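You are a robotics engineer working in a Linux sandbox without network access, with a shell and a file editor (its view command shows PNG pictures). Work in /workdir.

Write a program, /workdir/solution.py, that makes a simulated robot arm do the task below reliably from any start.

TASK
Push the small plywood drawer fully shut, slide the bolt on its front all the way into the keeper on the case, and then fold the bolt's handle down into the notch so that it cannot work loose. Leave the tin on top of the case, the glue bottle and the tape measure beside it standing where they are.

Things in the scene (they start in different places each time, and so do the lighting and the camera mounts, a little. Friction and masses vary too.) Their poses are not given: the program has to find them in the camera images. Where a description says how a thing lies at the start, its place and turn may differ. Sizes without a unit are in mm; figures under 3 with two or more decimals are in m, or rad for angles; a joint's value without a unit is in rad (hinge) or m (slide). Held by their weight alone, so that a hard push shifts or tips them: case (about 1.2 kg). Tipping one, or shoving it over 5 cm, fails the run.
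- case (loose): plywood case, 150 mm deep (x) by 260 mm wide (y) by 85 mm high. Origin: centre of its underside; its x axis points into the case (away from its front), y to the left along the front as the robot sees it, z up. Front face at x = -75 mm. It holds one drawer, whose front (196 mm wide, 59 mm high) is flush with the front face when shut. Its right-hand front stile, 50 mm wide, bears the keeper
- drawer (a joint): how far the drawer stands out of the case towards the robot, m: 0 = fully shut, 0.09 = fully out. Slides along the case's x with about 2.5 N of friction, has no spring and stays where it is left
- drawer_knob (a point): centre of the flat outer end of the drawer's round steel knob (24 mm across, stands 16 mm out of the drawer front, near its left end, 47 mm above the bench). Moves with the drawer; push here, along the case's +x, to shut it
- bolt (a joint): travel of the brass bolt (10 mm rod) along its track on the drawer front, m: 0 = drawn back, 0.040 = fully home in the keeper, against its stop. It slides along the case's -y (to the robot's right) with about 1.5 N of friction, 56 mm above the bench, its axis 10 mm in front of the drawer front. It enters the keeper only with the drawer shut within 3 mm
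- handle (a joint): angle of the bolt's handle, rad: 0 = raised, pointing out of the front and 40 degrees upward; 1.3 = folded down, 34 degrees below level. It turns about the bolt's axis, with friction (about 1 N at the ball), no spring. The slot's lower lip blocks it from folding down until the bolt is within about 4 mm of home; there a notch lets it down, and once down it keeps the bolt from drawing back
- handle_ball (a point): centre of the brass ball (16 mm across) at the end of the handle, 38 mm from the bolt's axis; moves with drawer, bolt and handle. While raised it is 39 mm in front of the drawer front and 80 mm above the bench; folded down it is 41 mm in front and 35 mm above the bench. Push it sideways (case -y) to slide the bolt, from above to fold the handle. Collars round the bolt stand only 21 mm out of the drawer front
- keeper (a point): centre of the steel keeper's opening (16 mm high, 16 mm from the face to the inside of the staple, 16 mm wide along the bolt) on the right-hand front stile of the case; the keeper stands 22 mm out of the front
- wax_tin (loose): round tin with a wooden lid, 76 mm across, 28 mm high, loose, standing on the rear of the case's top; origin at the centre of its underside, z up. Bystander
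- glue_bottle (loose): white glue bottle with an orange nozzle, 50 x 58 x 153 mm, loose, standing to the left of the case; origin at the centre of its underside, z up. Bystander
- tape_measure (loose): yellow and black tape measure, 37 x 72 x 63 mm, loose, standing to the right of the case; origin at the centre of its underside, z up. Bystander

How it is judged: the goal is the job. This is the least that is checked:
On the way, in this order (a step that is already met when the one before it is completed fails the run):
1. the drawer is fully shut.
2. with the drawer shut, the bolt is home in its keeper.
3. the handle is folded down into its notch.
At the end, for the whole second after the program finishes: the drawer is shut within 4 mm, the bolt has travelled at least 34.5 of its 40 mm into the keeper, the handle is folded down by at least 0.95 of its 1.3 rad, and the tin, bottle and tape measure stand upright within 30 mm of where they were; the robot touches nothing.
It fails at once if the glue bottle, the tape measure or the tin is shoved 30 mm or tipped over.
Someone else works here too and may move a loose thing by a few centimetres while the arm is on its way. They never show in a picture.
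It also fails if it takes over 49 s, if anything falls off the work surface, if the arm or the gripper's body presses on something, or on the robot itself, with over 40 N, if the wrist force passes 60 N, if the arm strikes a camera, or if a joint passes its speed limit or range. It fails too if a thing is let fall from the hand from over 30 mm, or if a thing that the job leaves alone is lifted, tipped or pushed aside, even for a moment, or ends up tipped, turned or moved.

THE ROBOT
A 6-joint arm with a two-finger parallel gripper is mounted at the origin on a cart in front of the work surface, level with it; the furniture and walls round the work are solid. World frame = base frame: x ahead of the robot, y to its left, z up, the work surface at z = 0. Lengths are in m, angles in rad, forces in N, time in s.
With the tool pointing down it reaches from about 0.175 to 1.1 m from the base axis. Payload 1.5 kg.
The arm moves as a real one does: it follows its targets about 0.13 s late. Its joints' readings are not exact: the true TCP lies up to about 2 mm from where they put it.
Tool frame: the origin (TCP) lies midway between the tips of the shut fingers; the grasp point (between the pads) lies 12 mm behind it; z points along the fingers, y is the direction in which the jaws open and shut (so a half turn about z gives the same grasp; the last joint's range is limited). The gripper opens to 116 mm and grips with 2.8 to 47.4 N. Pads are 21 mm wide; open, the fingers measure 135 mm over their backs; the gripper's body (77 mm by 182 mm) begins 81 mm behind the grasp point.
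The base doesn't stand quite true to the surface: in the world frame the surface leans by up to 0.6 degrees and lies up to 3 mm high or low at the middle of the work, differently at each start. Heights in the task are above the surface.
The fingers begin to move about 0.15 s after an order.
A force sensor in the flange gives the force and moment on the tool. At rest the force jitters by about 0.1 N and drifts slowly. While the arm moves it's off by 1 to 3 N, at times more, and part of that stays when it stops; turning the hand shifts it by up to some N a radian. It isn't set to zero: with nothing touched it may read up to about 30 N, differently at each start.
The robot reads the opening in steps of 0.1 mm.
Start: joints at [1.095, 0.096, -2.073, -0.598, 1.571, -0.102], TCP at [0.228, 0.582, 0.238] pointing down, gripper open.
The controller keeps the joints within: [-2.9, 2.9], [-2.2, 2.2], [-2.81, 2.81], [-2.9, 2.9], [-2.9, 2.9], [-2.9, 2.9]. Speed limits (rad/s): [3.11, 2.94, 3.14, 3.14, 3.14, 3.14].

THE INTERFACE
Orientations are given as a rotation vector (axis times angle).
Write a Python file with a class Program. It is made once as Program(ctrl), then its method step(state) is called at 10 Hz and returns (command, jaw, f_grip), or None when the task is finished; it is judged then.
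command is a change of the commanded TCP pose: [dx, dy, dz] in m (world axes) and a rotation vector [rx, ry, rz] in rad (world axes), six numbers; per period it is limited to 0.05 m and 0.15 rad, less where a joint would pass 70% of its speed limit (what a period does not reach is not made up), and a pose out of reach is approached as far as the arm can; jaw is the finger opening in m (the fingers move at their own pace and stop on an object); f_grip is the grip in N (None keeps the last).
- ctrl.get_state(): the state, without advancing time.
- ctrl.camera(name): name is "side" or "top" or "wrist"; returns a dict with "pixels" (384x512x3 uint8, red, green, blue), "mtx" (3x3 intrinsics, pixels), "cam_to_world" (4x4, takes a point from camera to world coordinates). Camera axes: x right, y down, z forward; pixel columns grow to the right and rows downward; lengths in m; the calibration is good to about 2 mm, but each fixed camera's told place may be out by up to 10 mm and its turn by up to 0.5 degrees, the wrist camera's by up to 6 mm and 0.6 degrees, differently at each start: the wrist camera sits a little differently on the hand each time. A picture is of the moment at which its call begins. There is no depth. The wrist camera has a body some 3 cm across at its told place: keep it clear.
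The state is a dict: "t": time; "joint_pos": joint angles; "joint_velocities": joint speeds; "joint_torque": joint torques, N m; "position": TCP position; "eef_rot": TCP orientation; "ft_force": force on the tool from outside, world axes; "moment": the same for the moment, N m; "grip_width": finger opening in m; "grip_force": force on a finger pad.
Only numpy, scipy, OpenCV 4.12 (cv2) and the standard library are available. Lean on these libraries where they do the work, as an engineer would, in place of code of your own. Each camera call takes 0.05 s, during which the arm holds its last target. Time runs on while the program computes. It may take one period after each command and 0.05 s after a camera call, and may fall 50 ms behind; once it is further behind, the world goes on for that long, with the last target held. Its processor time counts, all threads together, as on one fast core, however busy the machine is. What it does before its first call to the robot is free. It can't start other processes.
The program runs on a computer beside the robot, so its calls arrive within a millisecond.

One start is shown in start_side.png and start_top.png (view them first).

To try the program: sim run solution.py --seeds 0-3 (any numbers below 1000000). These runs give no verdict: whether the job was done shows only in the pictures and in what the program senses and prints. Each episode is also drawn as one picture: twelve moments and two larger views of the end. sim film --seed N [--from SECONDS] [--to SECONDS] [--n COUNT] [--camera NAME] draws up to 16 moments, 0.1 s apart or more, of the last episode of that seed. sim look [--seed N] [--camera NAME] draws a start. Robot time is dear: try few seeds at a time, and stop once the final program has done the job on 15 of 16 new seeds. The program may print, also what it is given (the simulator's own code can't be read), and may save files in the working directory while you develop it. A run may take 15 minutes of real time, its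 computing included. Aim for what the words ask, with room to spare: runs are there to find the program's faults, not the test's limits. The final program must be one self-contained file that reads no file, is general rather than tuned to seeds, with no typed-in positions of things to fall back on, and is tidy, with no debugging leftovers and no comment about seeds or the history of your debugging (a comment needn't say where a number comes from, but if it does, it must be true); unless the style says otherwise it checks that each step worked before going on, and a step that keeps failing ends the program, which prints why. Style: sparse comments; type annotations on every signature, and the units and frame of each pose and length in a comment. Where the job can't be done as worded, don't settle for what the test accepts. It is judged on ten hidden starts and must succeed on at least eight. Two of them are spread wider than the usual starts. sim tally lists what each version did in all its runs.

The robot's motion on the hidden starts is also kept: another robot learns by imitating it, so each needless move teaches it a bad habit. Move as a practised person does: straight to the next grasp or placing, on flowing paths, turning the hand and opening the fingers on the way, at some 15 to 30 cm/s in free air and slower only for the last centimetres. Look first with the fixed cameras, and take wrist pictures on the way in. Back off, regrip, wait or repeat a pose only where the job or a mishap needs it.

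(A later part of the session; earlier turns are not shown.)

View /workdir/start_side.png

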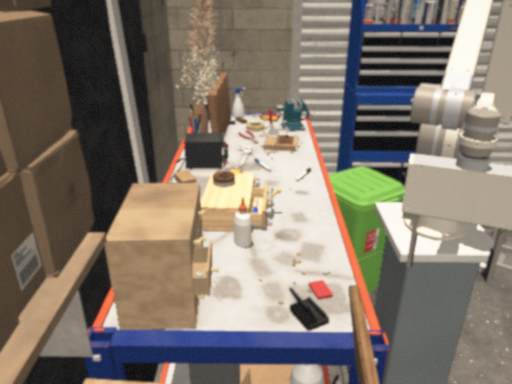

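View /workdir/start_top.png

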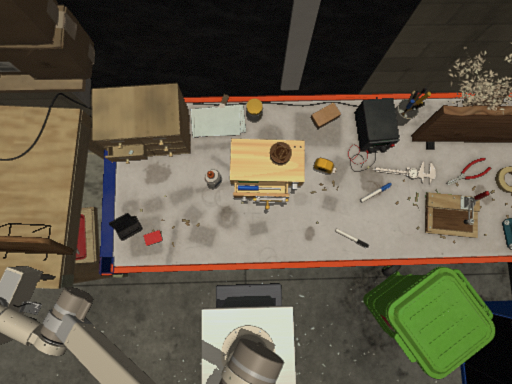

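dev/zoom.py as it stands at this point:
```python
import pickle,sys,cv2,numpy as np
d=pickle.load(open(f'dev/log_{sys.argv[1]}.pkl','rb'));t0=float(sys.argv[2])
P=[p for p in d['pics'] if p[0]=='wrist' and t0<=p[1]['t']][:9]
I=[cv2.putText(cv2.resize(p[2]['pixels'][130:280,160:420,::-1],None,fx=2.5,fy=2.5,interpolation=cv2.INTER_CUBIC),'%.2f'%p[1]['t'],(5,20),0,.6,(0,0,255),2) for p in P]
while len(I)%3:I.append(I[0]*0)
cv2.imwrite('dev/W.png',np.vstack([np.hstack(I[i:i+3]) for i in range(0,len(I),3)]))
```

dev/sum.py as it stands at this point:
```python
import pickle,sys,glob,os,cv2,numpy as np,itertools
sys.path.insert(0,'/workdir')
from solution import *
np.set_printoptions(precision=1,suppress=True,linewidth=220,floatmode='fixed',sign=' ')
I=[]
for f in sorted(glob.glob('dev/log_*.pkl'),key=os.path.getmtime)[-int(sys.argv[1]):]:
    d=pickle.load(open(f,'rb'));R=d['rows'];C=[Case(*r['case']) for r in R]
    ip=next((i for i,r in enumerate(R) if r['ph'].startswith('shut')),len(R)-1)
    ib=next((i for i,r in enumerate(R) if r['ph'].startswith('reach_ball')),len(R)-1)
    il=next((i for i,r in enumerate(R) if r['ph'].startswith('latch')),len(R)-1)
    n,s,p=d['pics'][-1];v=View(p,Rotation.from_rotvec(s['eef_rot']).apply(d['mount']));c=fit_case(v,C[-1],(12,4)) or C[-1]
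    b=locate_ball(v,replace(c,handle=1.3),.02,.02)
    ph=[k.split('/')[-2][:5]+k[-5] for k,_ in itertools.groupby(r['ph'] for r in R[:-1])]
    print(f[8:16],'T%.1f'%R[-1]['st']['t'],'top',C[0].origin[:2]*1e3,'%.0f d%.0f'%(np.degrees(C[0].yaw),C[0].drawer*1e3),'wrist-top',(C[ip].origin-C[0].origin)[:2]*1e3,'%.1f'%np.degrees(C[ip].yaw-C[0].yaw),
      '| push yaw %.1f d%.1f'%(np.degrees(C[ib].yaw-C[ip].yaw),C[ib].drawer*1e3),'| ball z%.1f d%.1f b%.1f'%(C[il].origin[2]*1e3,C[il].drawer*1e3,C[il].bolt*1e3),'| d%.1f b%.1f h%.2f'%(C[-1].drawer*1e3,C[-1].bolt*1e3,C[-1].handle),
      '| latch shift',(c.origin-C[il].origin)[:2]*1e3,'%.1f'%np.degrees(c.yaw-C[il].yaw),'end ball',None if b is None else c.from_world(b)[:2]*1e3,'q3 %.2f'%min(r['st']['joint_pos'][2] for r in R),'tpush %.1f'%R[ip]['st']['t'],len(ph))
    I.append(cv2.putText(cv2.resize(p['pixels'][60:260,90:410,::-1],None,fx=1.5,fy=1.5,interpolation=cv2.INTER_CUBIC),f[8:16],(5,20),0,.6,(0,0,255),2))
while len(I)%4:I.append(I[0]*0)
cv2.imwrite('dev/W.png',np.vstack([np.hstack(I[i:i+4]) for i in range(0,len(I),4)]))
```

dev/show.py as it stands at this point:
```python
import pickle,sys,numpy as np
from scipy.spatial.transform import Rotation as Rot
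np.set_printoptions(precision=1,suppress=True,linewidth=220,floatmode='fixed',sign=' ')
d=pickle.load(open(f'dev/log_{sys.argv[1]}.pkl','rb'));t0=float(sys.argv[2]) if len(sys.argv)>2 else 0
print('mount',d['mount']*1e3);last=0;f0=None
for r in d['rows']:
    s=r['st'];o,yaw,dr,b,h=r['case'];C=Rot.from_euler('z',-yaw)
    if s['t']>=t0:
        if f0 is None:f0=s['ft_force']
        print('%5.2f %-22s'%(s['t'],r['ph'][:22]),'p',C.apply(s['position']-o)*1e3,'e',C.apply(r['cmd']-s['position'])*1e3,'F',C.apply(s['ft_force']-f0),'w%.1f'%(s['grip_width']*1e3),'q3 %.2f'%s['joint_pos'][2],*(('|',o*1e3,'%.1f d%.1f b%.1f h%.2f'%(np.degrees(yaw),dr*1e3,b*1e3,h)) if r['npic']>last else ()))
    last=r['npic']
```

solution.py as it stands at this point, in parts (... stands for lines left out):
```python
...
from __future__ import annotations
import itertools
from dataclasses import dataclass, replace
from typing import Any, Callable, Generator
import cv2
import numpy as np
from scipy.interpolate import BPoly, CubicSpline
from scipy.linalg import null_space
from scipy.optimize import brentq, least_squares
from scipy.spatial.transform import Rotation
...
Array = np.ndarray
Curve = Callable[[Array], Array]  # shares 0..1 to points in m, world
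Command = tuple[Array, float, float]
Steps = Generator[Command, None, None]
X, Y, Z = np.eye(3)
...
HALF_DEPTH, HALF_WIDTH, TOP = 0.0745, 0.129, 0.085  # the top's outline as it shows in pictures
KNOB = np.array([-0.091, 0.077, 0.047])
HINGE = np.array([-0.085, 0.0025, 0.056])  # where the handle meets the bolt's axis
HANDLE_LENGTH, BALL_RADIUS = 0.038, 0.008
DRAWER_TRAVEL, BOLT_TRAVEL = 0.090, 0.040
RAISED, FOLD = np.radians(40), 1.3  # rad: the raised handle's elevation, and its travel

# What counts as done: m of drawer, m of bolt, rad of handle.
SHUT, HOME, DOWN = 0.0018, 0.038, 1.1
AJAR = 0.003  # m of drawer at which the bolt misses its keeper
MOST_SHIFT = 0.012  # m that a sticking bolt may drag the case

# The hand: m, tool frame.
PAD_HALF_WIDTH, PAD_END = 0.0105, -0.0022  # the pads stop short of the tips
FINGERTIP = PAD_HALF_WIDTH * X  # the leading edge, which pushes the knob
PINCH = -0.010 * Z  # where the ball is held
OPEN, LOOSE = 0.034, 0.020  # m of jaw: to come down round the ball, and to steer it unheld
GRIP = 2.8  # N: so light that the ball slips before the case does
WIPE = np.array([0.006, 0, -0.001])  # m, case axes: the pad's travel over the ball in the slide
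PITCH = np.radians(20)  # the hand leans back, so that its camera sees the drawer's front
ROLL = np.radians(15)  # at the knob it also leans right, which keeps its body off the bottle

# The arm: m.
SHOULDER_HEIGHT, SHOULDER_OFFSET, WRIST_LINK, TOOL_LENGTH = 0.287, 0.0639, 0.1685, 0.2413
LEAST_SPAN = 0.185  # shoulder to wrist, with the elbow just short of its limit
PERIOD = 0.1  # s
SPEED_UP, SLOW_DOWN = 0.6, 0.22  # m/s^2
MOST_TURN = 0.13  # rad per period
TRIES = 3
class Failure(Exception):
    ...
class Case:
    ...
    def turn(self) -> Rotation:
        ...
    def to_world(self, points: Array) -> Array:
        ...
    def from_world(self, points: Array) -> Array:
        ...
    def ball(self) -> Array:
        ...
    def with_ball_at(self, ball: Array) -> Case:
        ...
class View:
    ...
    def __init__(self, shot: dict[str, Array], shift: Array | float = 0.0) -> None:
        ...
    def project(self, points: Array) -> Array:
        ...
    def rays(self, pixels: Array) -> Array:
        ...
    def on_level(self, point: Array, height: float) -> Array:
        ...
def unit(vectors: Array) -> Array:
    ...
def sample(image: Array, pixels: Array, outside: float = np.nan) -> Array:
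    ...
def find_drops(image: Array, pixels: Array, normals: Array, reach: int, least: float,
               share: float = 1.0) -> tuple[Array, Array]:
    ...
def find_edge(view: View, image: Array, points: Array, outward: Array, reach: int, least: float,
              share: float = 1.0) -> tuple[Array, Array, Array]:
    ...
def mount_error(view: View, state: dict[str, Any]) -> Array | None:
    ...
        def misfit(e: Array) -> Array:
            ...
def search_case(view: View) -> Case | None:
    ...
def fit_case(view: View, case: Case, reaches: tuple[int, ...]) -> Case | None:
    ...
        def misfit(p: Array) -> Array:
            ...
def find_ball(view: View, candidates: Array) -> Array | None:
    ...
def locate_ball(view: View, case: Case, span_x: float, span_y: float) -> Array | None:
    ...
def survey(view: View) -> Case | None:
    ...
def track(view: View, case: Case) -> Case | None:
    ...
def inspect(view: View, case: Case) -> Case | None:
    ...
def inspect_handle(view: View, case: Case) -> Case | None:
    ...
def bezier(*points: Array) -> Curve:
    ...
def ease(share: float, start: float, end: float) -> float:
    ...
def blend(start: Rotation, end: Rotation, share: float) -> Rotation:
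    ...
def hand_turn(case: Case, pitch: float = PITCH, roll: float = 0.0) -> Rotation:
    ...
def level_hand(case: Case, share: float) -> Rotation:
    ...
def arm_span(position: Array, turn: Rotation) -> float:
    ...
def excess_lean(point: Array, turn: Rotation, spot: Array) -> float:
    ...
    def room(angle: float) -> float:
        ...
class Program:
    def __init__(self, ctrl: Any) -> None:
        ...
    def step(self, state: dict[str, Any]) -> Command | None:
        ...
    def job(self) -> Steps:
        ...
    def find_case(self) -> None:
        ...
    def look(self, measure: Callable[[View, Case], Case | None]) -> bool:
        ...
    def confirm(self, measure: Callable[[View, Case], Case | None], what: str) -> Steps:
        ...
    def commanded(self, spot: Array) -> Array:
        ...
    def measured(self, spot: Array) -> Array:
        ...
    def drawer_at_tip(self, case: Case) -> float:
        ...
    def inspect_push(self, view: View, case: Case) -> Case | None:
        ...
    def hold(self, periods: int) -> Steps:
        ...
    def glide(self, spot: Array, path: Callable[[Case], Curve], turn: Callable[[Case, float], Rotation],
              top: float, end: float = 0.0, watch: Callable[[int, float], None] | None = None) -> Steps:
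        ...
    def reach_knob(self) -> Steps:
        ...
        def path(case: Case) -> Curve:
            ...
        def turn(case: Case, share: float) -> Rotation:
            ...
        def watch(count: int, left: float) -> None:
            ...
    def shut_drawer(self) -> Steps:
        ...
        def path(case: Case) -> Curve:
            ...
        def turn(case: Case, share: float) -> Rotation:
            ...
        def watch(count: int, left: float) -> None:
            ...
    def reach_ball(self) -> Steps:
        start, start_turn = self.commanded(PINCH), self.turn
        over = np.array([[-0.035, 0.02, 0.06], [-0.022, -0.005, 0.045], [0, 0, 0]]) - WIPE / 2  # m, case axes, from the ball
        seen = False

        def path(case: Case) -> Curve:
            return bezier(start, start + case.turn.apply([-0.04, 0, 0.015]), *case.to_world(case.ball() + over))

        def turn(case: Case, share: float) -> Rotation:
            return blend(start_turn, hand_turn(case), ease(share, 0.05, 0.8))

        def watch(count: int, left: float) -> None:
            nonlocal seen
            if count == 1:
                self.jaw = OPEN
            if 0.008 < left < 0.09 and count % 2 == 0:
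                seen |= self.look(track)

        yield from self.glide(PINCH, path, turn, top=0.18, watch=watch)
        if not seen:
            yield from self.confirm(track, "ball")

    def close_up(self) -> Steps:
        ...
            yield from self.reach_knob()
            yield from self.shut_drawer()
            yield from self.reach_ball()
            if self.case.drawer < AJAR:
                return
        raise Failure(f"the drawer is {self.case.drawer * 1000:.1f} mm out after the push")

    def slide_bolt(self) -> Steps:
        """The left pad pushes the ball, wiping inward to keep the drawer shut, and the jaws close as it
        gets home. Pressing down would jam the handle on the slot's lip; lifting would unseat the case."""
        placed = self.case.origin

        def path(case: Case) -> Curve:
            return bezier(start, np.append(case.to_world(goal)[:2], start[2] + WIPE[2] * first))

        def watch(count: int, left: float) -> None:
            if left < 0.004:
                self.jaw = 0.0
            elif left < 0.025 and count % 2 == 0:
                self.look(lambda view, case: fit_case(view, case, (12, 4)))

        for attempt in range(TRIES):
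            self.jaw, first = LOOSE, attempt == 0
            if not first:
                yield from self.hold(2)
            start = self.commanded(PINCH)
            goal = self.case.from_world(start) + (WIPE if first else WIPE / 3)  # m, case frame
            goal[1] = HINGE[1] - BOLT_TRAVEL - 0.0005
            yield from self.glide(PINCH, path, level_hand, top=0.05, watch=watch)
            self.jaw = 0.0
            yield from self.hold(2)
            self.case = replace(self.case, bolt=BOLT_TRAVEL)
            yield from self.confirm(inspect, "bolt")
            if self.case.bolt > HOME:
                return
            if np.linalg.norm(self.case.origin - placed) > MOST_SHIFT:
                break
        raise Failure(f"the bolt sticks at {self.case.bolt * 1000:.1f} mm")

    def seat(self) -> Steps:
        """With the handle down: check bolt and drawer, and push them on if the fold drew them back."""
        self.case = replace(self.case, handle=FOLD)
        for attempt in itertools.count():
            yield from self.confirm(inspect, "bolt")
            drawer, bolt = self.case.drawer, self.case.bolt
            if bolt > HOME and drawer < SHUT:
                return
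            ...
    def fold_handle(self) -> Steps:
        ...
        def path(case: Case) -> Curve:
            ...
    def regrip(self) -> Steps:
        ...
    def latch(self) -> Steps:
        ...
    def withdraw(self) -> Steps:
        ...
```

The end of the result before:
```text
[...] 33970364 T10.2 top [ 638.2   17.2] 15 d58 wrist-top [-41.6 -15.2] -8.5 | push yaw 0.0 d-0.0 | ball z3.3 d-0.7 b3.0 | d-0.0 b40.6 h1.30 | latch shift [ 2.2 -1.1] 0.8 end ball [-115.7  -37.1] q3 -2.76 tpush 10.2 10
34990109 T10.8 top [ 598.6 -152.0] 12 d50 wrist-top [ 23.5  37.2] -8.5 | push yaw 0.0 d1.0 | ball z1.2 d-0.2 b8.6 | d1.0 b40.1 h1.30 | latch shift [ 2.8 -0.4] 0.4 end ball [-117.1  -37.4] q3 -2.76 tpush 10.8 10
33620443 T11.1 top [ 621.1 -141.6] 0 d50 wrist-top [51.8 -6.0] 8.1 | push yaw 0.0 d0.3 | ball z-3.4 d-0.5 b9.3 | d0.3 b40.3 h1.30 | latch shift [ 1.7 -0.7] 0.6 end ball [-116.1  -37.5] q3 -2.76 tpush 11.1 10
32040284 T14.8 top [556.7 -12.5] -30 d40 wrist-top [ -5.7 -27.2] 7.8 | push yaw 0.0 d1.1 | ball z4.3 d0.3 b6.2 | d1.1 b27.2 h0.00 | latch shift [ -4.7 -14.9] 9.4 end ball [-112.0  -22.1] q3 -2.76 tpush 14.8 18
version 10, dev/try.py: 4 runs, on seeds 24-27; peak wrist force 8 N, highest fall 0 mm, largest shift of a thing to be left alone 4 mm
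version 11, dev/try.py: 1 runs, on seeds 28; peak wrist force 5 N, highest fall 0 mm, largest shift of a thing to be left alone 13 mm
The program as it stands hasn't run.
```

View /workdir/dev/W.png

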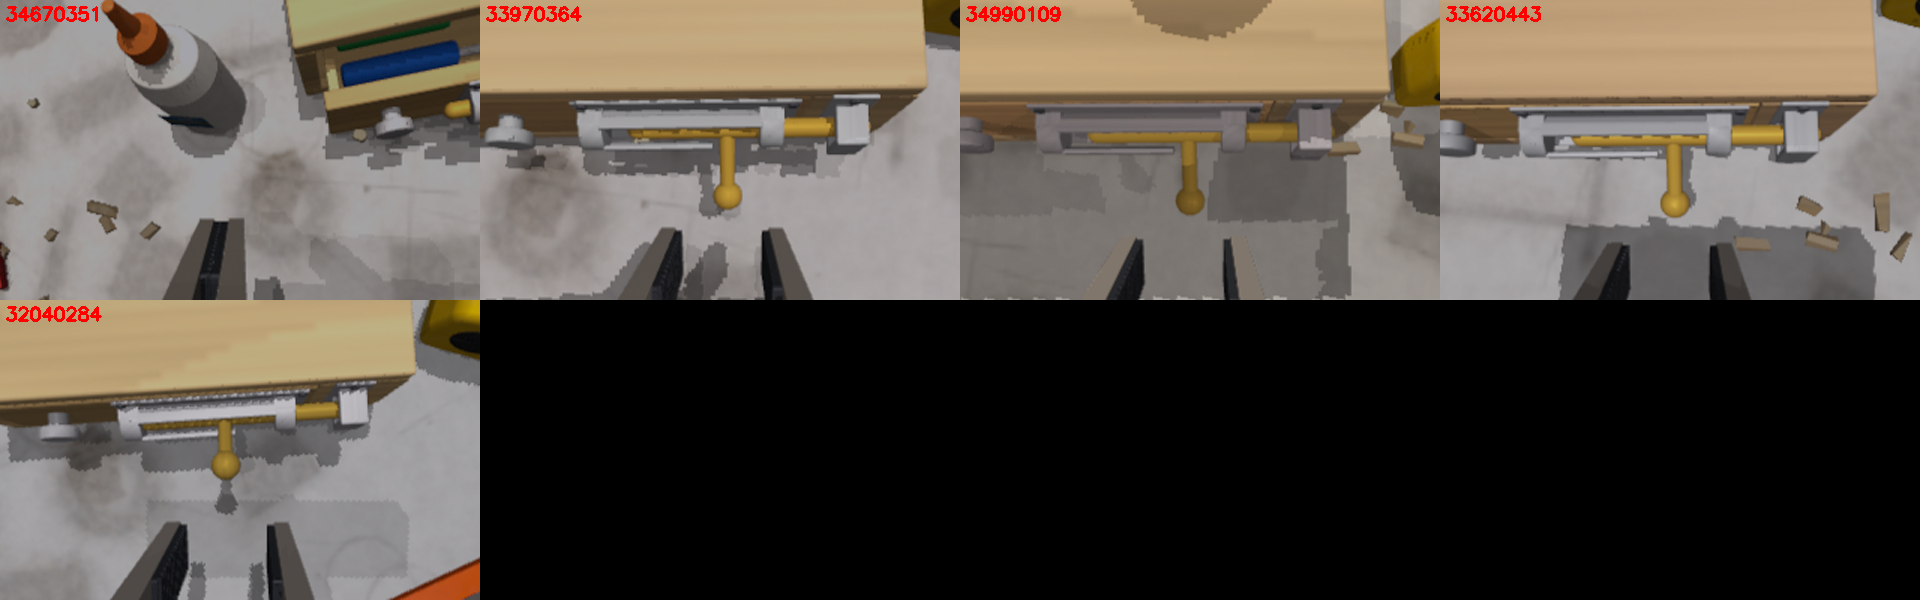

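```bash
cd /workdir; python3 dev/show.py 32040284 4 | grep -v 'reach_kn.*q3 .....$' | cut -c1-175; python3 dev/zoom.py 32040284 10
```

View /workdir/dev/W.png

```text
mount [-3.8  1.7 -2.1]
 4.00 close_up/reach_ball/gl p [-107.0   78.2   38.3] e [-0.2 -0.5 -0.8] F [ 0.0  0.0  0.0] w0.5 q3 -2.56 | [557.2 -22.8   0.0] -31.0 d8.1 b9.7 h0.00
 4.15 close_up/reach_ball/gl p [-107.1   78.2   38.2] e [-5.6 -0.9  1.8] F [ 0.6  0.3  0.1] w0.5 q3 -2.56
 4.25 close_up/reach_ball/gl p [-107.9   77.6   39.0] e [-13.8  -3.5   8.1] F [ 2.4 -0.2 -3.0] w0.5 q3 -2.57
 4.35 close_up/reach_ball/gl p [-115.7   73.9   44.0] e [-16.1  -8.1  15.6] F [ 4.0 -0.9 -3.5] w0.5 q3 -2.59
 4.45 close_up/reach_ball/gl p [-126.6   66.2   53.7] e [-12.2 -11.1  18.8] F [ 2.3 -1.0 -2.7] w3.3 q3 -2.62
 4.55 close_up/reach_ball/gl p [-135.7   56.7   66.9] e [ -8.6 -13.7  18.2] F [ 2.1 -0.7 -2.6] w14.7 q3 -2.64 | [557.7 -23.8   0.0] -31.0 d7.8 b9.3 h0.00
 4.70 close_up/reach_ball/gl p [-140.9   44.0   86.9] e [ -4.9 -15.2   9.5] F [ 1.5  1.3 -1.2] w31.7 q3 -2.67
 4.80 close_up/reach_ball/gl p [-143.8   32.8   93.8] e [ -2.0 -18.7  10.0] F [ 3.1  1.4 -2.6] w33.7 q3 -2.68 | [558.3 -24.2   0.0] -31.0 d7.7 b8.9 h0.00
 4.95 close_up/reach_ball/gl p [-143.9   18.7  106.5] e [  3.8 -17.6  -3.5] F [ 1.1  1.2 -1.4] w34.0 q3 -2.69
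 5.05 close_up/reach_ball/gl p [-139.1   10.9  101.7] e [  6.2 -13.3 -11.1] F [ 2.1  1.0  0.8] w34.0 q3 -2.70 | [556.2 -25.8   4.3] -30.9 d6.3 b6.2 h0.00
 5.20 close_up/reach_ball/gl p [-133.2   -1.6   91.6] e [ 5.5 -2.4 -5.0] F [ 2.5  1.3 -1.6] w34.0 q3 -2.70
 5.30 close_up/reach_ball/gl p [-131.5   -5.7   85.3] e [ 7.4  1.5 -5.5] F [ 3.0  1.0 -0.6] w34.0 q3 -2.70 | [556.3 -25.7   4.4] -30.9 d6.7 b6.2 h0.00
 5.45 close_up/reach_ball/gl p [-127.8   -6.6   77.3] e [ 5.7  2.6 -2.3] F [ 2.8  1.0 -1.3] w34.0 q3 -2.69
 5.55 close_up/reach_ball/gl p [-124.4   -4.9   75.3] e [ 3.6  1.1 -3.1] F [ 3.6  0.7 -1.4] w34.0 q3 -2.68
 5.65 close_up/withdraw/hold p [-122.1   -3.9   72.8] e [ 1.7  0.2 -1.3] F [ 2.6  0.7 -1.5] w34.0 q3 -2.68
 5.75 close_up/withdraw/hold p [-121.2   -3.6   71.7] e [ 0.8 -0.1 -0.1] F [ 2.8  0.6 -1.7] w34.0 q3 -2.68
 5.85 close_up/withdraw/glid p [-120.9   -3.4   71.9] e [ 0.5 -0.3 -0.4] F [ 2.9  0.7 -1.3] w34.0 q3 -2.68
 5.95 close_up/withdraw/glid p [-120.9   -3.4   71.9] e [-4.8 -0.3  2.5] F [ 2.7  0.7 -1.9] w34.0 q3 -2.68
 6.05 close_up/withdraw/glid p [-120.5   -2.4   75.5] e [-14.6  -1.3   6.2] F [ 2.9  0.9 -2.0] w34.0 q3 -2.68
 6.15 close_up/withdraw/glid p [-127.6   -2.5   81.8] e [-17.0  -1.2  11.2] F [ 3.8  1.4 -2.3] w34.0 q3 -2.69
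 6.25 close_up/withdraw/glid p [-137.5   -2.7   91.8] e [-13.5  -1.0  12.0] F [ 2.7  1.7 -0.4] w34.0 q3 -2.71
 6.35 close_up/withdraw/glid p [-144.7   -2.4  103.6] e [-10.4  -1.3   9.6] F [ 1.8  1.2 -2.3] w34.0 q3 -2.72
 6.45 close_up/withdraw/glid p [-149.1   -1.9  114.4] e [-8.6 -1.8  6.5] F [ 2.3  0.6 -1.4] w34.0 q3 -2.73
 6.55 close_up/withdraw/glid p [-151.9   -1.7  123.2] e [-7.4 -2.0  3.4] F [ 2.4  1.1 -1.6] w34.0 q3 -2.73
 6.65 close_up/withdraw/glid p [-153.6   -1.6  129.7] e [-6.5 -2.1  0.5] F [ 3.6  0.7 -1.7] w34.0 q3 -2.73
 6.85 close_up/reach_knob/gl p [-153.3  -11.3  138.0] e [-2.0  5.4  1.3] F [ 3.9  0.9 -1.6] w34.0 q3 -2.74 | [558.0 -13.3   0.0] -30.0 d7.5 b5.0 h0.00
 7.30 close_up/reach_knob/gl p [-163.2   48.7  152.3] e [  2.8  36.8  15.4] F [ 2.1  0.4 -1.4] w6.9 q3 -2.63 | [556.8 -26.0   4.3] -30.9 d6.2 b6.6 h0.00
 7.55 close_up/reach_knob/gl p [-157.3  100.2  170.1] e [  3.3   5.2 -25.6] F [ 2.3  1.3 -0.4] w0.5 q3 -2.53 | [556.8 -25.5   4.3] -31.0 d6.8 b6.1 h0.00
 7.80 close_up/reach_knob/gl p [-150.9  106.8  134.2] e [ -1.1 -14.7 -31.3] F [ 3.1  1.5 -0.3] w0.5 q3 -2.55 | [555.9 -25.1   4.3] -30.9 d6.6 b5.8 h0.00
 8.05 close_up/reach_knob/gl p [-150.4   95.1   94.6] e [  4.1 -12.6 -24.2] F [ 2.1  0.6 -0.4] w0.5 q3 -2.61 | [554.9 -25.4   4.3] -31.0 d6.5 b5.8 h0.00
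 8.30 close_up/reach_knob/gl p [-143.1   84.5   63.1] e [ 10.1  -6.1 -13.9] F [ 2.1  0.4 -0.2] w0.5 q3 -2.63 | [554.4 -25.5   4.3] -31.0 d6.5 b5.7 h0.00
 8.45 close_up/shut_drawer/s p [-138.8   78.0   47.1] e [14.4 -0.0 -1.4] F [ 3.3 -0.3 -2.9] w0.5 q3 -2.62
 8.55 close_up/shut_drawer/s p [-130.8   78.5   45.9] e [14.3 -0.6 -1.6] F [ 3.0 -0.5 -1.8] w0.5 q3 -2.61 | [554.3 -25.4   4.3] -31.1 d6.5 b5.7 h0.00
 8.70 close_up/shut_drawer/s p [-117.0   79.6   46.2] e [ 8.3 -1.7 -3.8] F [ 2.7 -0.4 -2.7] w0.5 q3 -2.59
 8.80 close_up/shut_drawer/s p [-110.5   79.5   45.5] e [ 7.3 -1.6 -5.2] F [ 1.7  0.7 -2.0] w0.5 q3 -2.58
 8.90 close_up/shut_drawer/s p [-104.4   79.5   43.5] e [ 4.5 -1.6 -5.1] F [ 0.1  0.9  1.4] w0.5 q3 -2.57
 9.00 close_up/shut_drawer/s p [-100.6   79.0   40.9] e [ 1.7 -1.1 -3.4] F [ 0.3  0.6  0.2] w0.5 q3 -2.57
 9.10 close_up/shut_drawer/s p [-99.1  78.7  39.0] e [ 0.2 -0.7 -1.5] F [ 0.3  0.8  0.4] w0.5 q3 -2.56
 9.20 close_up/reach_ball/gl p [-99.6  78.1  38.5] e [ 0.1 -0.6 -1.0] F [ 0.4  0.5  0.1] w0.5 q3 -2.56 | [555.0 -25.4   4.3] -31.1 d0.3 b5.4 h0.00
 9.35 close_up/reach_ball/gl p [-99.6  78.1  38.5] e [-5.3 -1.0  1.6] F [ 0.4  0.2  0.4] w0.5 q3 -2.56
 9.45 close_up/reach_ball/gl p [-100.1   77.6   39.7] e [-14.0  -3.4   7.5] F [ 3.9 -0.5 -1.8] w0.5 q3 -2.56
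 9.55 close_up/reach_ball/gl p [-107.5   74.0   44.7] e [-16.8  -7.7  15.1] F [ 3.6 -0.6 -2.6] w0.5 q3 -2.58
 9.65 close_up/reach_ball/gl p [-118.2   66.5   54.5] e [-13.0 -10.6  18.5] F [ 3.0  0.9 -3.5] w3.3 q3 -2.61
 9.75 close_up/reach_ball/gl p [-126.9   56.9   67.9] e [ -9.4 -13.4  17.9] F [ 2.4  0.2 -3.1] w14.7 q3 -2.64 | [555.4 -25.6   4.3] -31.2 d0.2 b5.9 h0.00
 9.90 close_up/reach_ball/gl p [-132.1   44.7   88.5] e [ -6.0 -15.5   8.9] F [ 1.9  1.2 -0.3] w31.7 q3 -2.66
10.00 close_up/reach_ball/gl p [-135.2   33.1   95.7] e [ -2.6 -18.7   8.7] F [ 2.5  1.0 -1.3] w33.7 q3 -2.67 | [556.2 -25.7   4.2] -31.1 d0.3 b6.1 h0.00
10.15 close_up/reach_ball/gl p [-135.2   19.3  107.9] e [  3.5 -17.0  -5.9] F [ 2.5  1.5 -0.1] w34.0 q3 -2.68
10.25 close_up/reach_ball/gl p [-131.8    9.3  105.9] e [  5.7 -12.0 -12.6] F [ 3.4 -0.1 -0.9] w34.0 q3 -2.69 | [556.7 -25.9   4.4] -31.1 d0.2 b6.2 h0.00
10.40 close_up/reach_ball/gl p [-126.3   -2.2   93.8] e [ 5.3 -1.9 -8.5] F [ 2.2  0.6 -3.0] w34.0 q3 -2.69
10.50 close_up/reach_ball/gl p [-125.0   -6.1   85.2] e [ 7.4  2.0 -6.2] F [ 2.7  0.5 -1.2] w34.0 q3 -2.69 | [556.6 -25.9   4.3] -31.1 d0.3 b6.2 h0.00
10.65 close_up/reach_ball/gl p [-122.4   -7.7   75.1] e [ 7.0  3.7 -0.6] F [ 2.6  0.2 -2.2] w34.0 q3 -2.68
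10.75 latch/slide_bolt/glide p [-118.4   -5.6   74.0] e [ 4.4  1.9 -2.5] F [ 2.7  0.7 -1.8] w34.0 q3 -2.67
10.85 latch/slide_bolt/glide p [-115.3   -4.5   72.4] e [ 2.2 -3.7 -0.9] F [ 2.7  0.6 -1.5] w34.0 q3 -2.67 | [556.6 -25.7   4.2] -31.1 d0.3 b6.2 h0.00
11.00 latch/slide_bolt/glide p [-112.1   -7.1   72.6] e [-0.2 -6.1 -1.2] F [ 2.7  0.4 -1.2] w25.9 q3 -2.67
11.10 latch/slide_bolt/glide p [-110.1   -8.6   73.6] e [-1.9 -8.7 -2.4] F [ 0.7  2.2 -1.9] w20.7 q3 -2.67 | [556.8 -26.2   4.2] -30.8 d0.3 b6.2 h0.00
11.25 latch/slide_bolt/glide p [-109.4  -15.5   73.5] e [-1.5 -6.4 -2.4] F [ 3.2  3.1 -1.1] w20.1 q3 -2.68
11.35 latch/slide_bolt/hold  p [-109.5  -19.4   73.2] e [-1.1 -4.6 -2.2] F [ 2.8  3.3  0.3] w20.0 q3 -2.68
11.45 latch/slide_bolt/hold  p [-109.7  -22.4   72.7] e [-0.8 -1.6 -1.7] F [ 2.4  3.6  0.9] w17.2 q3 -2.68
11.55 latch/slide_bolt/hold  p [-111.0  -21.1   72.2] e [-0.6 -0.4 -1.4] F [ 2.5  2.3  0.4] w15.5 q3 -2.69 | [556.9 -27.6   4.4] -30.2 d1.2 b23.4 h0.00
11.70 latch/slide_bolt/hold  p [-111.0  -21.1   72.2] e [-0.5 -0.4 -1.4] F [ 2.9  1.9 -0.1] w15.5 q3 -2.69
11.80 latch/slide_bolt/glide p [-111.0  -21.1   72.1] e [-0.5 -0.4 -1.3] F [ 2.7  1.2 -1.1] w17.8 q3 -2.69
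11.90 latch/slide_bolt/glide p [-111.4  -21.2   71.6] e [ 0.1 -1.9 -0.8] F [ 2.7  1.5 -1.2] w19.8 q3 -2.69 | [556.8 -27.6   4.5] -30.2 d1.2 b23.4 h0.00
12.05 latch/slide_bolt/glide p [-111.9  -22.9   71.2] e [ 0.9 -3.6 -0.4] F [ 2.5  1.2 -1.7] w20.0 q3 -2.69
12.15 latch/slide_bolt/glide p [-111.8  -23.9   71.1] e [ 1.1 -6.4 -0.5] F [ 1.9  3.3 -2.3] w20.0 q3 -2.69 | [556.7 -28.1   4.7] -29.9 d1.2 b23.4 h0.00
12.30 latch/slide_bolt/glide p [-111.0  -29.8   71.0] e [ 1.1 -5.7 -0.4] F [ 2.0  3.0 -1.1] w20.0 q3 -2.70
12.40 latch/slide_bolt/hold  p [-110.3  -33.8   71.1] e [ 0.7 -4.2 -0.5] F [ 2.5  2.6 -2.6] w20.0 q3 -2.70
12.50 latch/slide_bolt/hold  p [-109.9  -37.1   71.1] e [ 0.3 -0.9 -0.5] F [ 2.9  2.8 -2.4] w17.2 q3 -2.70
12.60 latch/slide_bolt/hold  p [-113.0  -20.7   73.8] e [ 0.2 -0.0 -0.5] F [ 2.0  2.1 -2.5] w15.5 q3 -2.70 | [553.6 -36.0   1.9] -25.4 d1.6 b22.8 h0.00
12.75 latch/slide_bolt/hold  p [-113.0  -20.7   73.8] e [ 0.2 -0.0 -0.5] F [ 2.4  2.2 -2.2] w15.5 q3 -2.70
12.85 latch/slide_bolt/glide p [-112.9  -20.8   73.8] e [ 0.1  0.0 -0.5] F [ 3.1  0.2 -1.7] w17.8 q3 -2.70
12.95 latch/slide_bolt/glide p [-112.5  -20.1   74.5] e [-0.1 -2.1 -1.2] F [ 2.4  0.5 -1.8] w19.8 q3 -2.70 | [553.7 -36.1   1.9] -25.4 d1.6 b22.8 h0.00
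13.10 latch/slide_bolt/glide p [-112.0  -21.6   74.9] e [-0.2 -3.9 -1.6] F [ 3.2  0.3 -1.9] w20.0 q3 -2.71
13.20 latch/slide_bolt/glide p [-111.5  -25.0   71.9] e [ 0.4 -6.6 -1.3] F [ 1.6  3.4 -1.3] w20.0 q3 -2.71 | [553.7 -34.7   4.6] -25.3 d1.6 b22.8 h0.00
13.35 latch/slide_bolt/glide p [-110.9  -30.7   71.9] e [-0.1 -4.9 -1.2] F [ 2.4  2.8 -0.9] w20.0 q3 -2.72
13.45 latch/slide_bolt/hold  p [-110.7  -33.9   71.9] e [-0.1 -4.1 -1.2] F [ 2.6  3.2 -0.6] w20.0 q3 -2.72
13.55 latch/slide_bolt/hold  p [-110.6  -36.7   71.8] e [-0.2 -1.3 -1.2] F [ 3.3  2.4 -0.6] w17.2 q3 -2.72
13.65 withdraw/hold          p [-112.0  -25.1   71.8] e [-0.3 -0.3 -1.1] F [ 3.0  2.2 -0.1] w15.5 q3 -2.72 | [551.1 -39.7   4.6] -21.8 d1.1 b27.2 h0.00
13.80 withdraw/hold          p [-112.0  -25.1   71.8] e [-0.3 -0.3 -1.1] F [ 2.8  1.9  0.5] w15.5 q3 -2.72
13.90 withdraw/glide/glide   p [-112.2  -25.2   71.4] e [-0.1 -0.2 -0.8] F [ 3.1  0.4 -1.3] w18.3 q3 -2.72
14.00 withdraw/glide/glide   p [-112.7  -25.3   71.1] e [-4.9 -0.1  2.5] F [ 3.2  0.4 -0.9] w29.5 q3 -2.72
14.10 withdraw/glide/glide   p [-116.6  -26.3   72.1] e [-10.4   0.9   8.8] F [ 2.9 -0.1 -1.1] w33.5 q3 -2.73
14.20 withdraw/glide/glide   p [-126.2  -27.7   75.9] e [-10.4   2.3  16.2] F [ 4.0  1.3 -2.6] w33.9 q3 -2.75
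14.30 withdraw/glide/glide   p [-137.6  -27.8   83.0] e [-5.3  2.4 19.9] F [ 3.3  1.3 -2.0] w34.0 q3 -2.76
14.40 withdraw/glide/glide   p [-141.7  -26.2   99.0] e [-5.3  0.9 13.4] F [ 3.4  0.1 -0.3] w34.0 q3 -2.76
14.50 withdraw/glide/glide   p [-145.4  -25.7  111.2] e [-4.2  0.3  8.9] F [ 3.5 -1.3 -1.7] w34.0 q3 -2.76
14.60 withdraw/glide/glide   p [-148.5  -25.9  119.1] e [-2.6  0.5  6.6] F [ 2.2 -0.7 -1.9] w34.0 q3 -2.76
14.70 withdraw/glide/glide   p [-150.6  -26.2  124.8] e [-1.5  0.8  4.6] F [ 2.8 -0.1 -1.5] w34.0 q3 -2.76
14.80                        p [-151.9  -26.4  128.4] e [-0.4  1.0  2.2] F [ 3.3 -0.1 -2.2] w34.0 q3 -2.76
```

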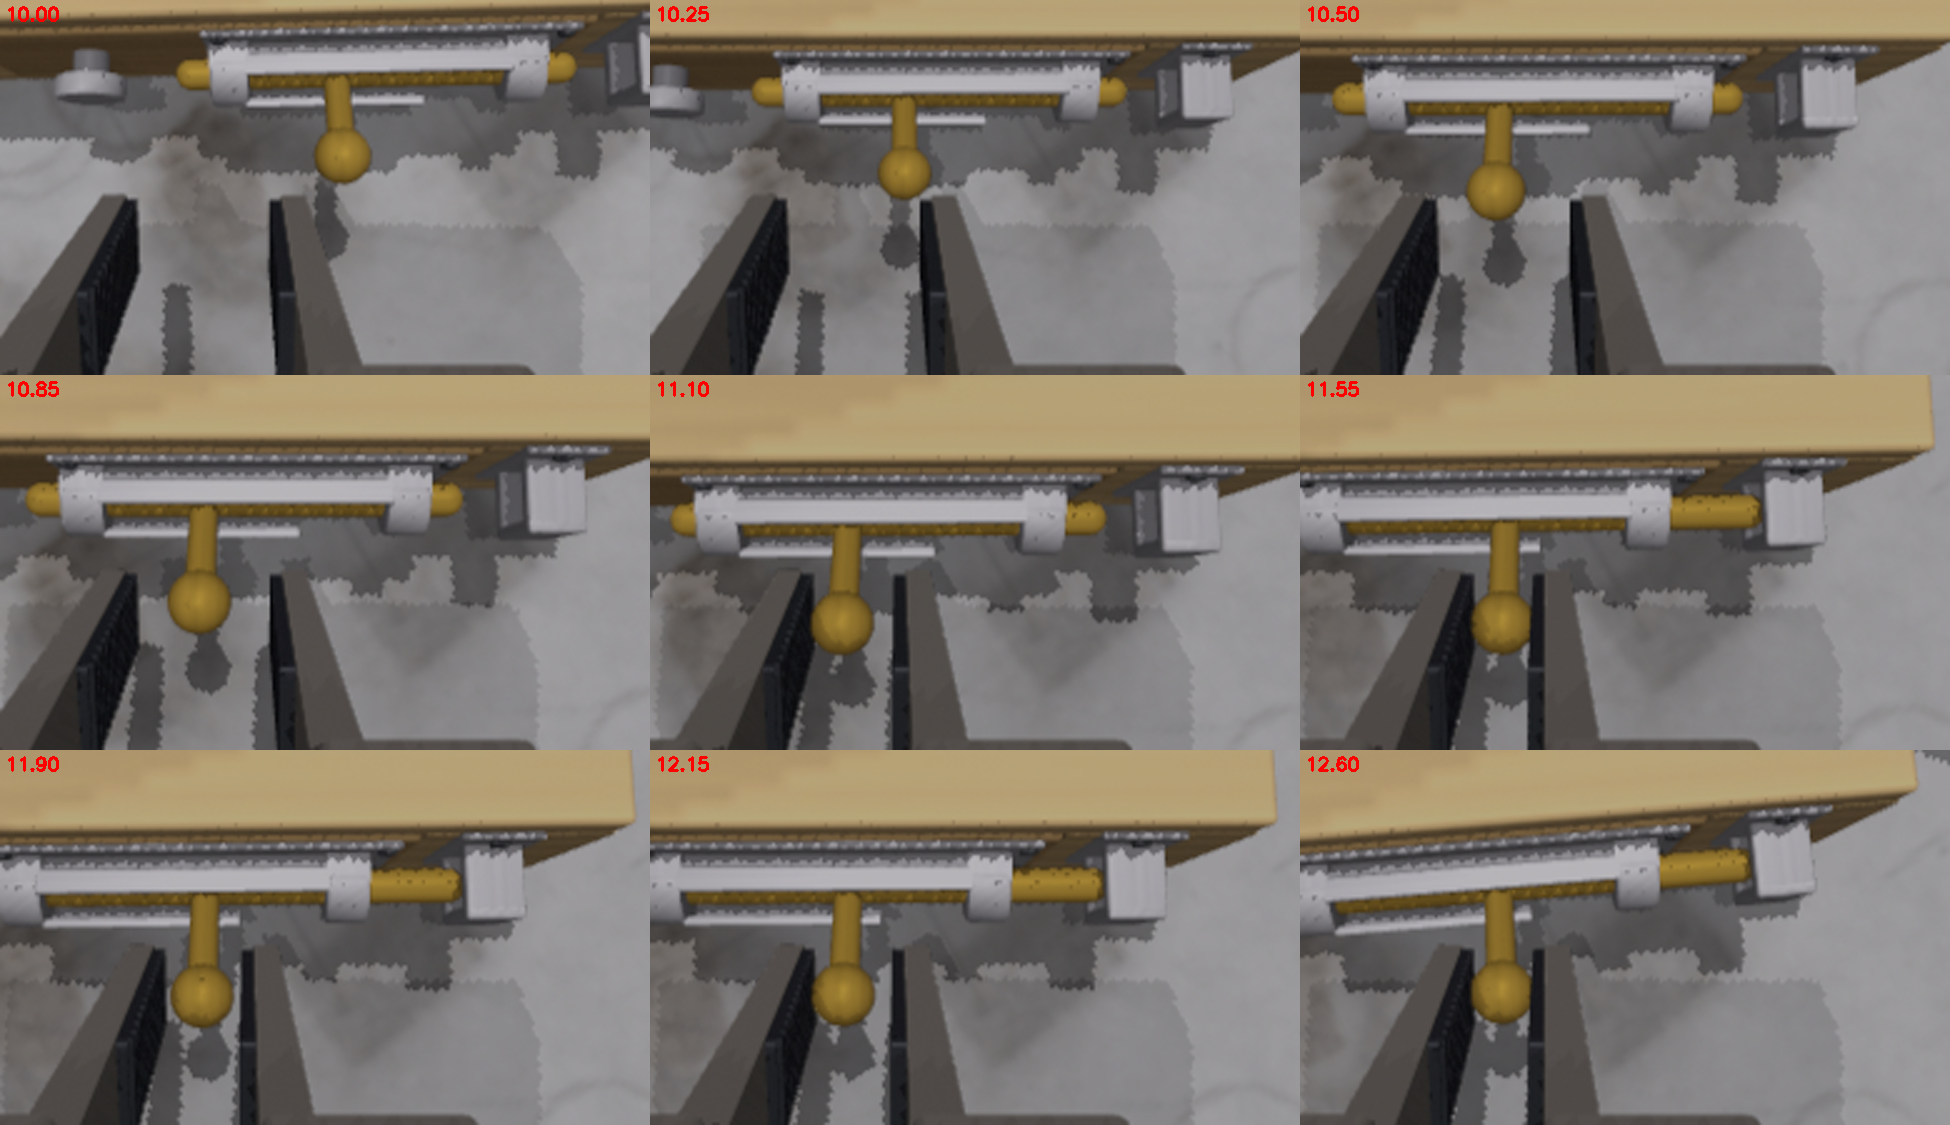

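```bash
cd /workdir; python3 - <<'E'
s=open('solution.py').read()
def rep(a,b):
    global s
    assert s.count(a)==1,a
    s=s.replace(a,b)
rep("WIPE = np.array([0.006, 0, -0.001])","WIPE = np.array([0.004, 0, -0.0035])")
rep("[[-0.035, 0.02, 0.06], [-0.022, -0.005, 0.045], [0, 0, 0]]","[[-0.015, 0.025, 0.065], [0, 0.003, 0.04], [0, 0.003, 0]]")
rep("MOST_SHIFT = 0.012","MOST_SHIFT = 0.016")
a=s.index("    def slide_bolt");b=s.index("    def seat")
s=s[:a]+'''    def slide_bolt(self) -> Steps:
        """The left pad pushes the ball, wiping in and down to keep the drawer shut and the case seated.
        The jaws close on the ball as it gets home."""
        before, wipe = self.case, WIPE

        def path(case: Case) -> Curve:
            return bezier(start, np.append(case.to_world(goal)[:2], start[2] + wipe[2]))

        def watch(count: int, left: float) -> None:
            if left < 0.004:
                self.jaw = 0.0
            elif left < 0.025 and count % 2 == 0:
                self.look(lambda view, case: fit_case(view, case, (12, 4)))

        for attempt in range(TRIES):
            self.jaw = LOOSE
            if attempt:
                yield from self.hold(2)
            start = self.commanded(PINCH)
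            goal = self.case.from_world(start) + wipe  # m, case frame
            goal[1] = HINGE[1] - BOLT_TRAVEL - 0.0005
            yield from self.glide(PINCH, path, level_hand, top=0.065, watch=watch)
            self.jaw = 0.0
            yield from self.hold(2)
            self.case = replace(self.case, bolt=BOLT_TRAVEL)
            yield from self.confirm(inspect, "bolt")
            if self.case.bolt > HOME:
                return
            if np.linalg.norm(self.case.origin - before.origin) > MOST_SHIFT:
                break
            # A ball that has come outward means a handle on the lip or a drawer ajar; else the case gave way.
            wipe = WIPE * (X if self.case.drawer - before.drawer > 0.002 else Z)
        raise Failure(f"the bolt sticks at {self.case.bolt * 1000:.1f} mm")

'''+s[b:]
open('solution.py','w').write(s)
E
python3 dev/dry.py | grep dq | cut -c1-160 | head -5
sed -i "s/r\['ph'\].startswith('shut')/'shut_d' in r['ph']/; s/r\['ph'\].startswith('reach_ball')/'reach_ball' in r['ph']/" dev/sum.py
sed -i "s/r\['ph'\]\[:22\]/r['ph'].replace('close_up\/','')[:22]/" dev/show.py
cat > dev/wipe.py <<'E'
import pickle,sys,glob,os,numpy as np
sys.path.insert(0,'/workdir')
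from solution import *
np.set_printoptions(precision=1,suppress=True,linewidth=220,floatmode='fixed',sign=' ')
for f in sorted(glob.glob('dev/log_*.pkl'),key=os.path.getmtime)[-int(sys.argv[1]):]:
    R=pickle.load(open(f,'rb'))['rows'];I=[i for i,r in enumerate(R) if 'slide' in r['ph']]
    if not I: continue
    c=Case(*R[I[0]]['case']);c1=Case(*R[I[-1]+1]['case']);P=np.array([c.from_world(R[i]['st']['position']) for i in I+[I[-1]+1]])*1e3
    print(f[8:16],'yaw %.0f'%np.degrees(c.yaw),'dd %.1f b %.1f dyaw %.1f'%((c1.drawer-c.drawer)*1e3,c1.bolt*1e3,np.degrees(c1.yaw-c.yaw)),'x',P[2:,0]-P[2,0],'z',P[2:,2]-P[2,2])
E
cat solution.py dev/logger.py > dev/try.py; sim run dev/try.py --seeds 28,15,9,20,5,6,24,12 | grep -v -e drawn -e printed; python3 dev/sum.py 8; python3 dev/wipe.py 8; sim tally | tail -2
```

View /workdir/dev/W.png

```text
0.585 0.028 1 0.05 n 0 88 at 22 dq [0.09 0.1  0.05 0.11 0.06 0.08] q3 -2.76 q4 -1.95 rot 0.13 lag 0 bottle 20 ball 1000
0.63 -0.05 0 0.05 n 0 90 at 18 dq [0.1  0.09 0.05 0.08 0.07 0.08] q3 -2.76 q4 -1.83 rot 0.12 lag 0 bottle 20 ball 1000
0.59 0.01 13 0.045 n 0 89 at 17 dq [0.1  0.08 0.05 0.09 0.06 0.1 ] q3 -2.75 q4 -1.85 rot 0.10 lag 0 bottle 20 ball 1000
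0.585 0.01 39 0.045 n 0 91 at 20 dq [0.11 0.09 0.05 0.05 0.05 0.11] q3 -2.76 q4 -1.54 rot 0.06 lag 0 bottle 20 ball 1000
0.6 0.03 -25 0.065 n 0 88 at 16 dq [0.05 0.08 0.04 0.17 0.05 0.08] q3 -2.68 q4 -2.02 rot 0.13 lag 0 bottle 20 ball 1000
seed 28: ran (10.7 s)
  peaks (forces smoothed over 0.04 s; joint_speed as a share of its limit): {'wrist_N': 5.34, 'joint_speed': 0.45}
    log 32040284
seed 15: ran (10.85 s)
  peaks (forces smoothed over 0.04 s; joint_speed as a share of its limit): {'wrist_N': 7.14, 'joint_speed': 0.43}
    log 33830534
seed 9: ran (11.25 s)
  peaks (forces smoothed over 0.04 s; joint_speed as a share of its limit): {'wrist_N': 5.5, 'joint_speed': 0.35}
    log 34460244
seed 20: ran (11.45 s)
  peaks (forces smoothed over 0.04 s; joint_speed as a share of its limit): {'wrist_N': 4.69, 'joint_speed': 0.32}
    log 35690116
seed 5: ran (11.25 s)
  peaks (forces smoothed over 0.04 s; joint_speed as a share of its limit): {'wrist_N': 5.56, 'joint_speed': 0.31}
    log 33530388
seed 6: ran (11.35 s)
  peaks (forces smoothed over 0.04 s; joint_speed as a share of its limit): {'wrist_N': 6.21, 'joint_speed': 0.26}
    log 35100470
seed 24: ran (11.2 s)
  peaks (forces smoothed over 0.04 s; joint_speed as a share of its limit): {'wrist_N': 5.67, 'joint_speed': 0.33}
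    log 34670351
seed 12: ran (11.35 s)
  peaks (forces smoothed over 0.04 s; joint_speed as a share of its limit): {'wrist_N': 5.59, 'joint_speed': 0.3}
    log 32830274
8 run
32040284 T9.3 top [556.7 -12.5] -30 d40 wrist-top [  0.3 -12.2] -1.3 | push yaw -0.4 d0.3 | ball z4.0 d-1.1 b6.4 | d-0.7 b38.7 h1.30 | latch shift [ 1.7 -2.5] 0.8 end ball [-115.3  -36.2] q3 -2.75 tpush 2.9 10
35690116 T10.1 top [601.1 -21.8] 7 d60 wrist-top [-0.3  6.7] -0.3 | push yaw -0.6 d0.5 | ball z0.9 d0.4 b0.2 | d0.7 b39.9 h1.30 | latch shift [ 1.9 -1.3] 0.9 end ball [-116.1  -36.4] q3 -2.76 tpush 3.0 10
33830534 T9.5 top [ 599.1   31.7] -22 d45 wrist-top [-7.7 -9.1] -1.3 | push yaw 0.4 d-1.1 | ball z-4.1 d-0.3 b3.7 | d-0.3 b39.5 h1.30 | latch shift [-0.1 -0.1] -0.1 end ball [-115.9  -37.9] q3 -2.69 tpush 2.9 10
34460244 T9.9 top [ 585.7   11.3] 39 d42 wrist-top [-10.3  -8.1] -0.6 | push yaw 0.1 d-0.3 | ball z-0.2 d-0.5 b7.4 | d-0.2 b38.9 h1.30 | latch shift [ 1.8  0.7] 0.8 end ball [-115.7  -36.4] q3 -2.76 tpush 3.4 10
33530388 T9.9 top [651.3 -38.0] 6 d45 wrist-top [-2.5 -3.7] -0.7 | push yaw -0.0 d-0.8 | ball z-1.0 d-0.5 b6.3 | d0.4 b40.8 h1.30 | latch shift [ 3.7 -2.3] 1.3 end ball [-115.9  -37.6] q3 -2.75 tpush 3.3 10
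35100470 T10.0 top [ 660.0 -173.5] -24 d35 wrist-top [-3.4  3.3] -0.7 | push yaw -0.3 d0.1 | ball z1.5 d-0.4 b2.9 | d-0.2 b39.9 h1.30 | latch shift [ 0.1 -0.6] -0.1 end ball [-115.8  -37.4] q3 -2.58 tpush 3.5 10
32830274 T10.0 top [673.9 -70.5] 1 d48 wrist-top [-3.4 -8.0] -0.3 | push yaw -0.4 d-0.2 | ball z1.7 d-0.7 b10.0 | d1.8 b39.2 h1.30 | latch shift [ 3.7 -2.0] 1.3 end ball [-117.2  -36.0] q3 -2.70 tpush 3.2 10
34670351 T9.8 top [638.1 -51.0] 11 d35 wrist-top [  6.2 -14.6] -0.7 | push yaw 0.2 d-0.6 | ball z0.9 d-1.1 b4.7 | d-0.3 b39.6 h1.30 | latch shift [ 3.3 -1.7] 1.3 end ball [-115.5  -36.4] q3 -2.76 tpush 3.2 10
32040284 yaw -31 dd 0.3 b 40.1 dyaw -0.0 x [ 0.0  1.5  1.7  2.2  2.7  3.1  3.4  3.5] z [ 0.0  0.6 -0.5 -1.3 -2.6 -3.0 -3.4 -3.5]
35690116 yaw 6 dd 0.0 b 39.9 dyaw 0.1 x [ 0.0  1.1  1.8  2.5  3.2  3.5  3.9  4.3  4.3  4.3] z [ 0.0  0.6  0.6  0.1 -1.1 -1.9 -2.5 -2.9 -3.0 -3.1]
33830534 yaw -23 dd 1.7 b 40.4 dyaw -0.0 x [ 0.0  3.6  5.6  5.1  4.4  4.6  4.5  4.6  4.6] z [ 0.0  1.7  1.7  0.7 -1.1 -1.7 -2.6 -2.9 -2.9]
34460244 yaw 38 dd 0.3 b 40.1 dyaw 0.1 x [ 0.0  1.2  1.9  2.2  2.9  3.3  3.6  3.7] z [ 0.0  0.9 -0.1 -1.0 -2.1 -2.6 -3.0 -3.1]
33530388 yaw 6 dd -0.1 b 40.4 dyaw 0.9 x [ 0.0  1.2  2.4  2.9  3.8  4.7  5.7  5.9  5.9] z [ 0.0  0.6  0.4 -0.3 -1.6 -2.4 -2.7 -2.8 -2.8]
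35100470 yaw -25 dd 1.7 b 40.0 dyaw -0.0 x [ 0.0  1.7  3.5  5.2  5.3  4.6  4.2  4.0  3.9] z [ 0.0  0.7  0.9  0.7 -0.4 -1.5 -2.5 -3.1 -3.2]
32830274 yaw 0 dd 0.1 b 40.2 dyaw 0.1 x [ 0.0  1.3  2.5  3.5  4.6  5.0  5.2  5.2] z [ 0.0  0.4  0.2 -0.2 -1.4 -2.0 -2.3 -2.4]
34670351 yaw 10 dd 0.1 b 40.1 dyaw 0.6 x [ 0.0  1.4  2.3  2.7  3.5  4.1  4.9  5.2  5.2] z [ 0.0  0.9  0.4 -0.5 -1.7 -2.5 -2.8 -2.9 -2.9]
version 12, dev/try.py: 8 runs, on seeds 5-6,9,12,15,20,24,28; peak wrist force 7 N, highest fall 0 mm, largest shift of a thing to be left alone 5 mm
The program as it stands hasn't run.
```

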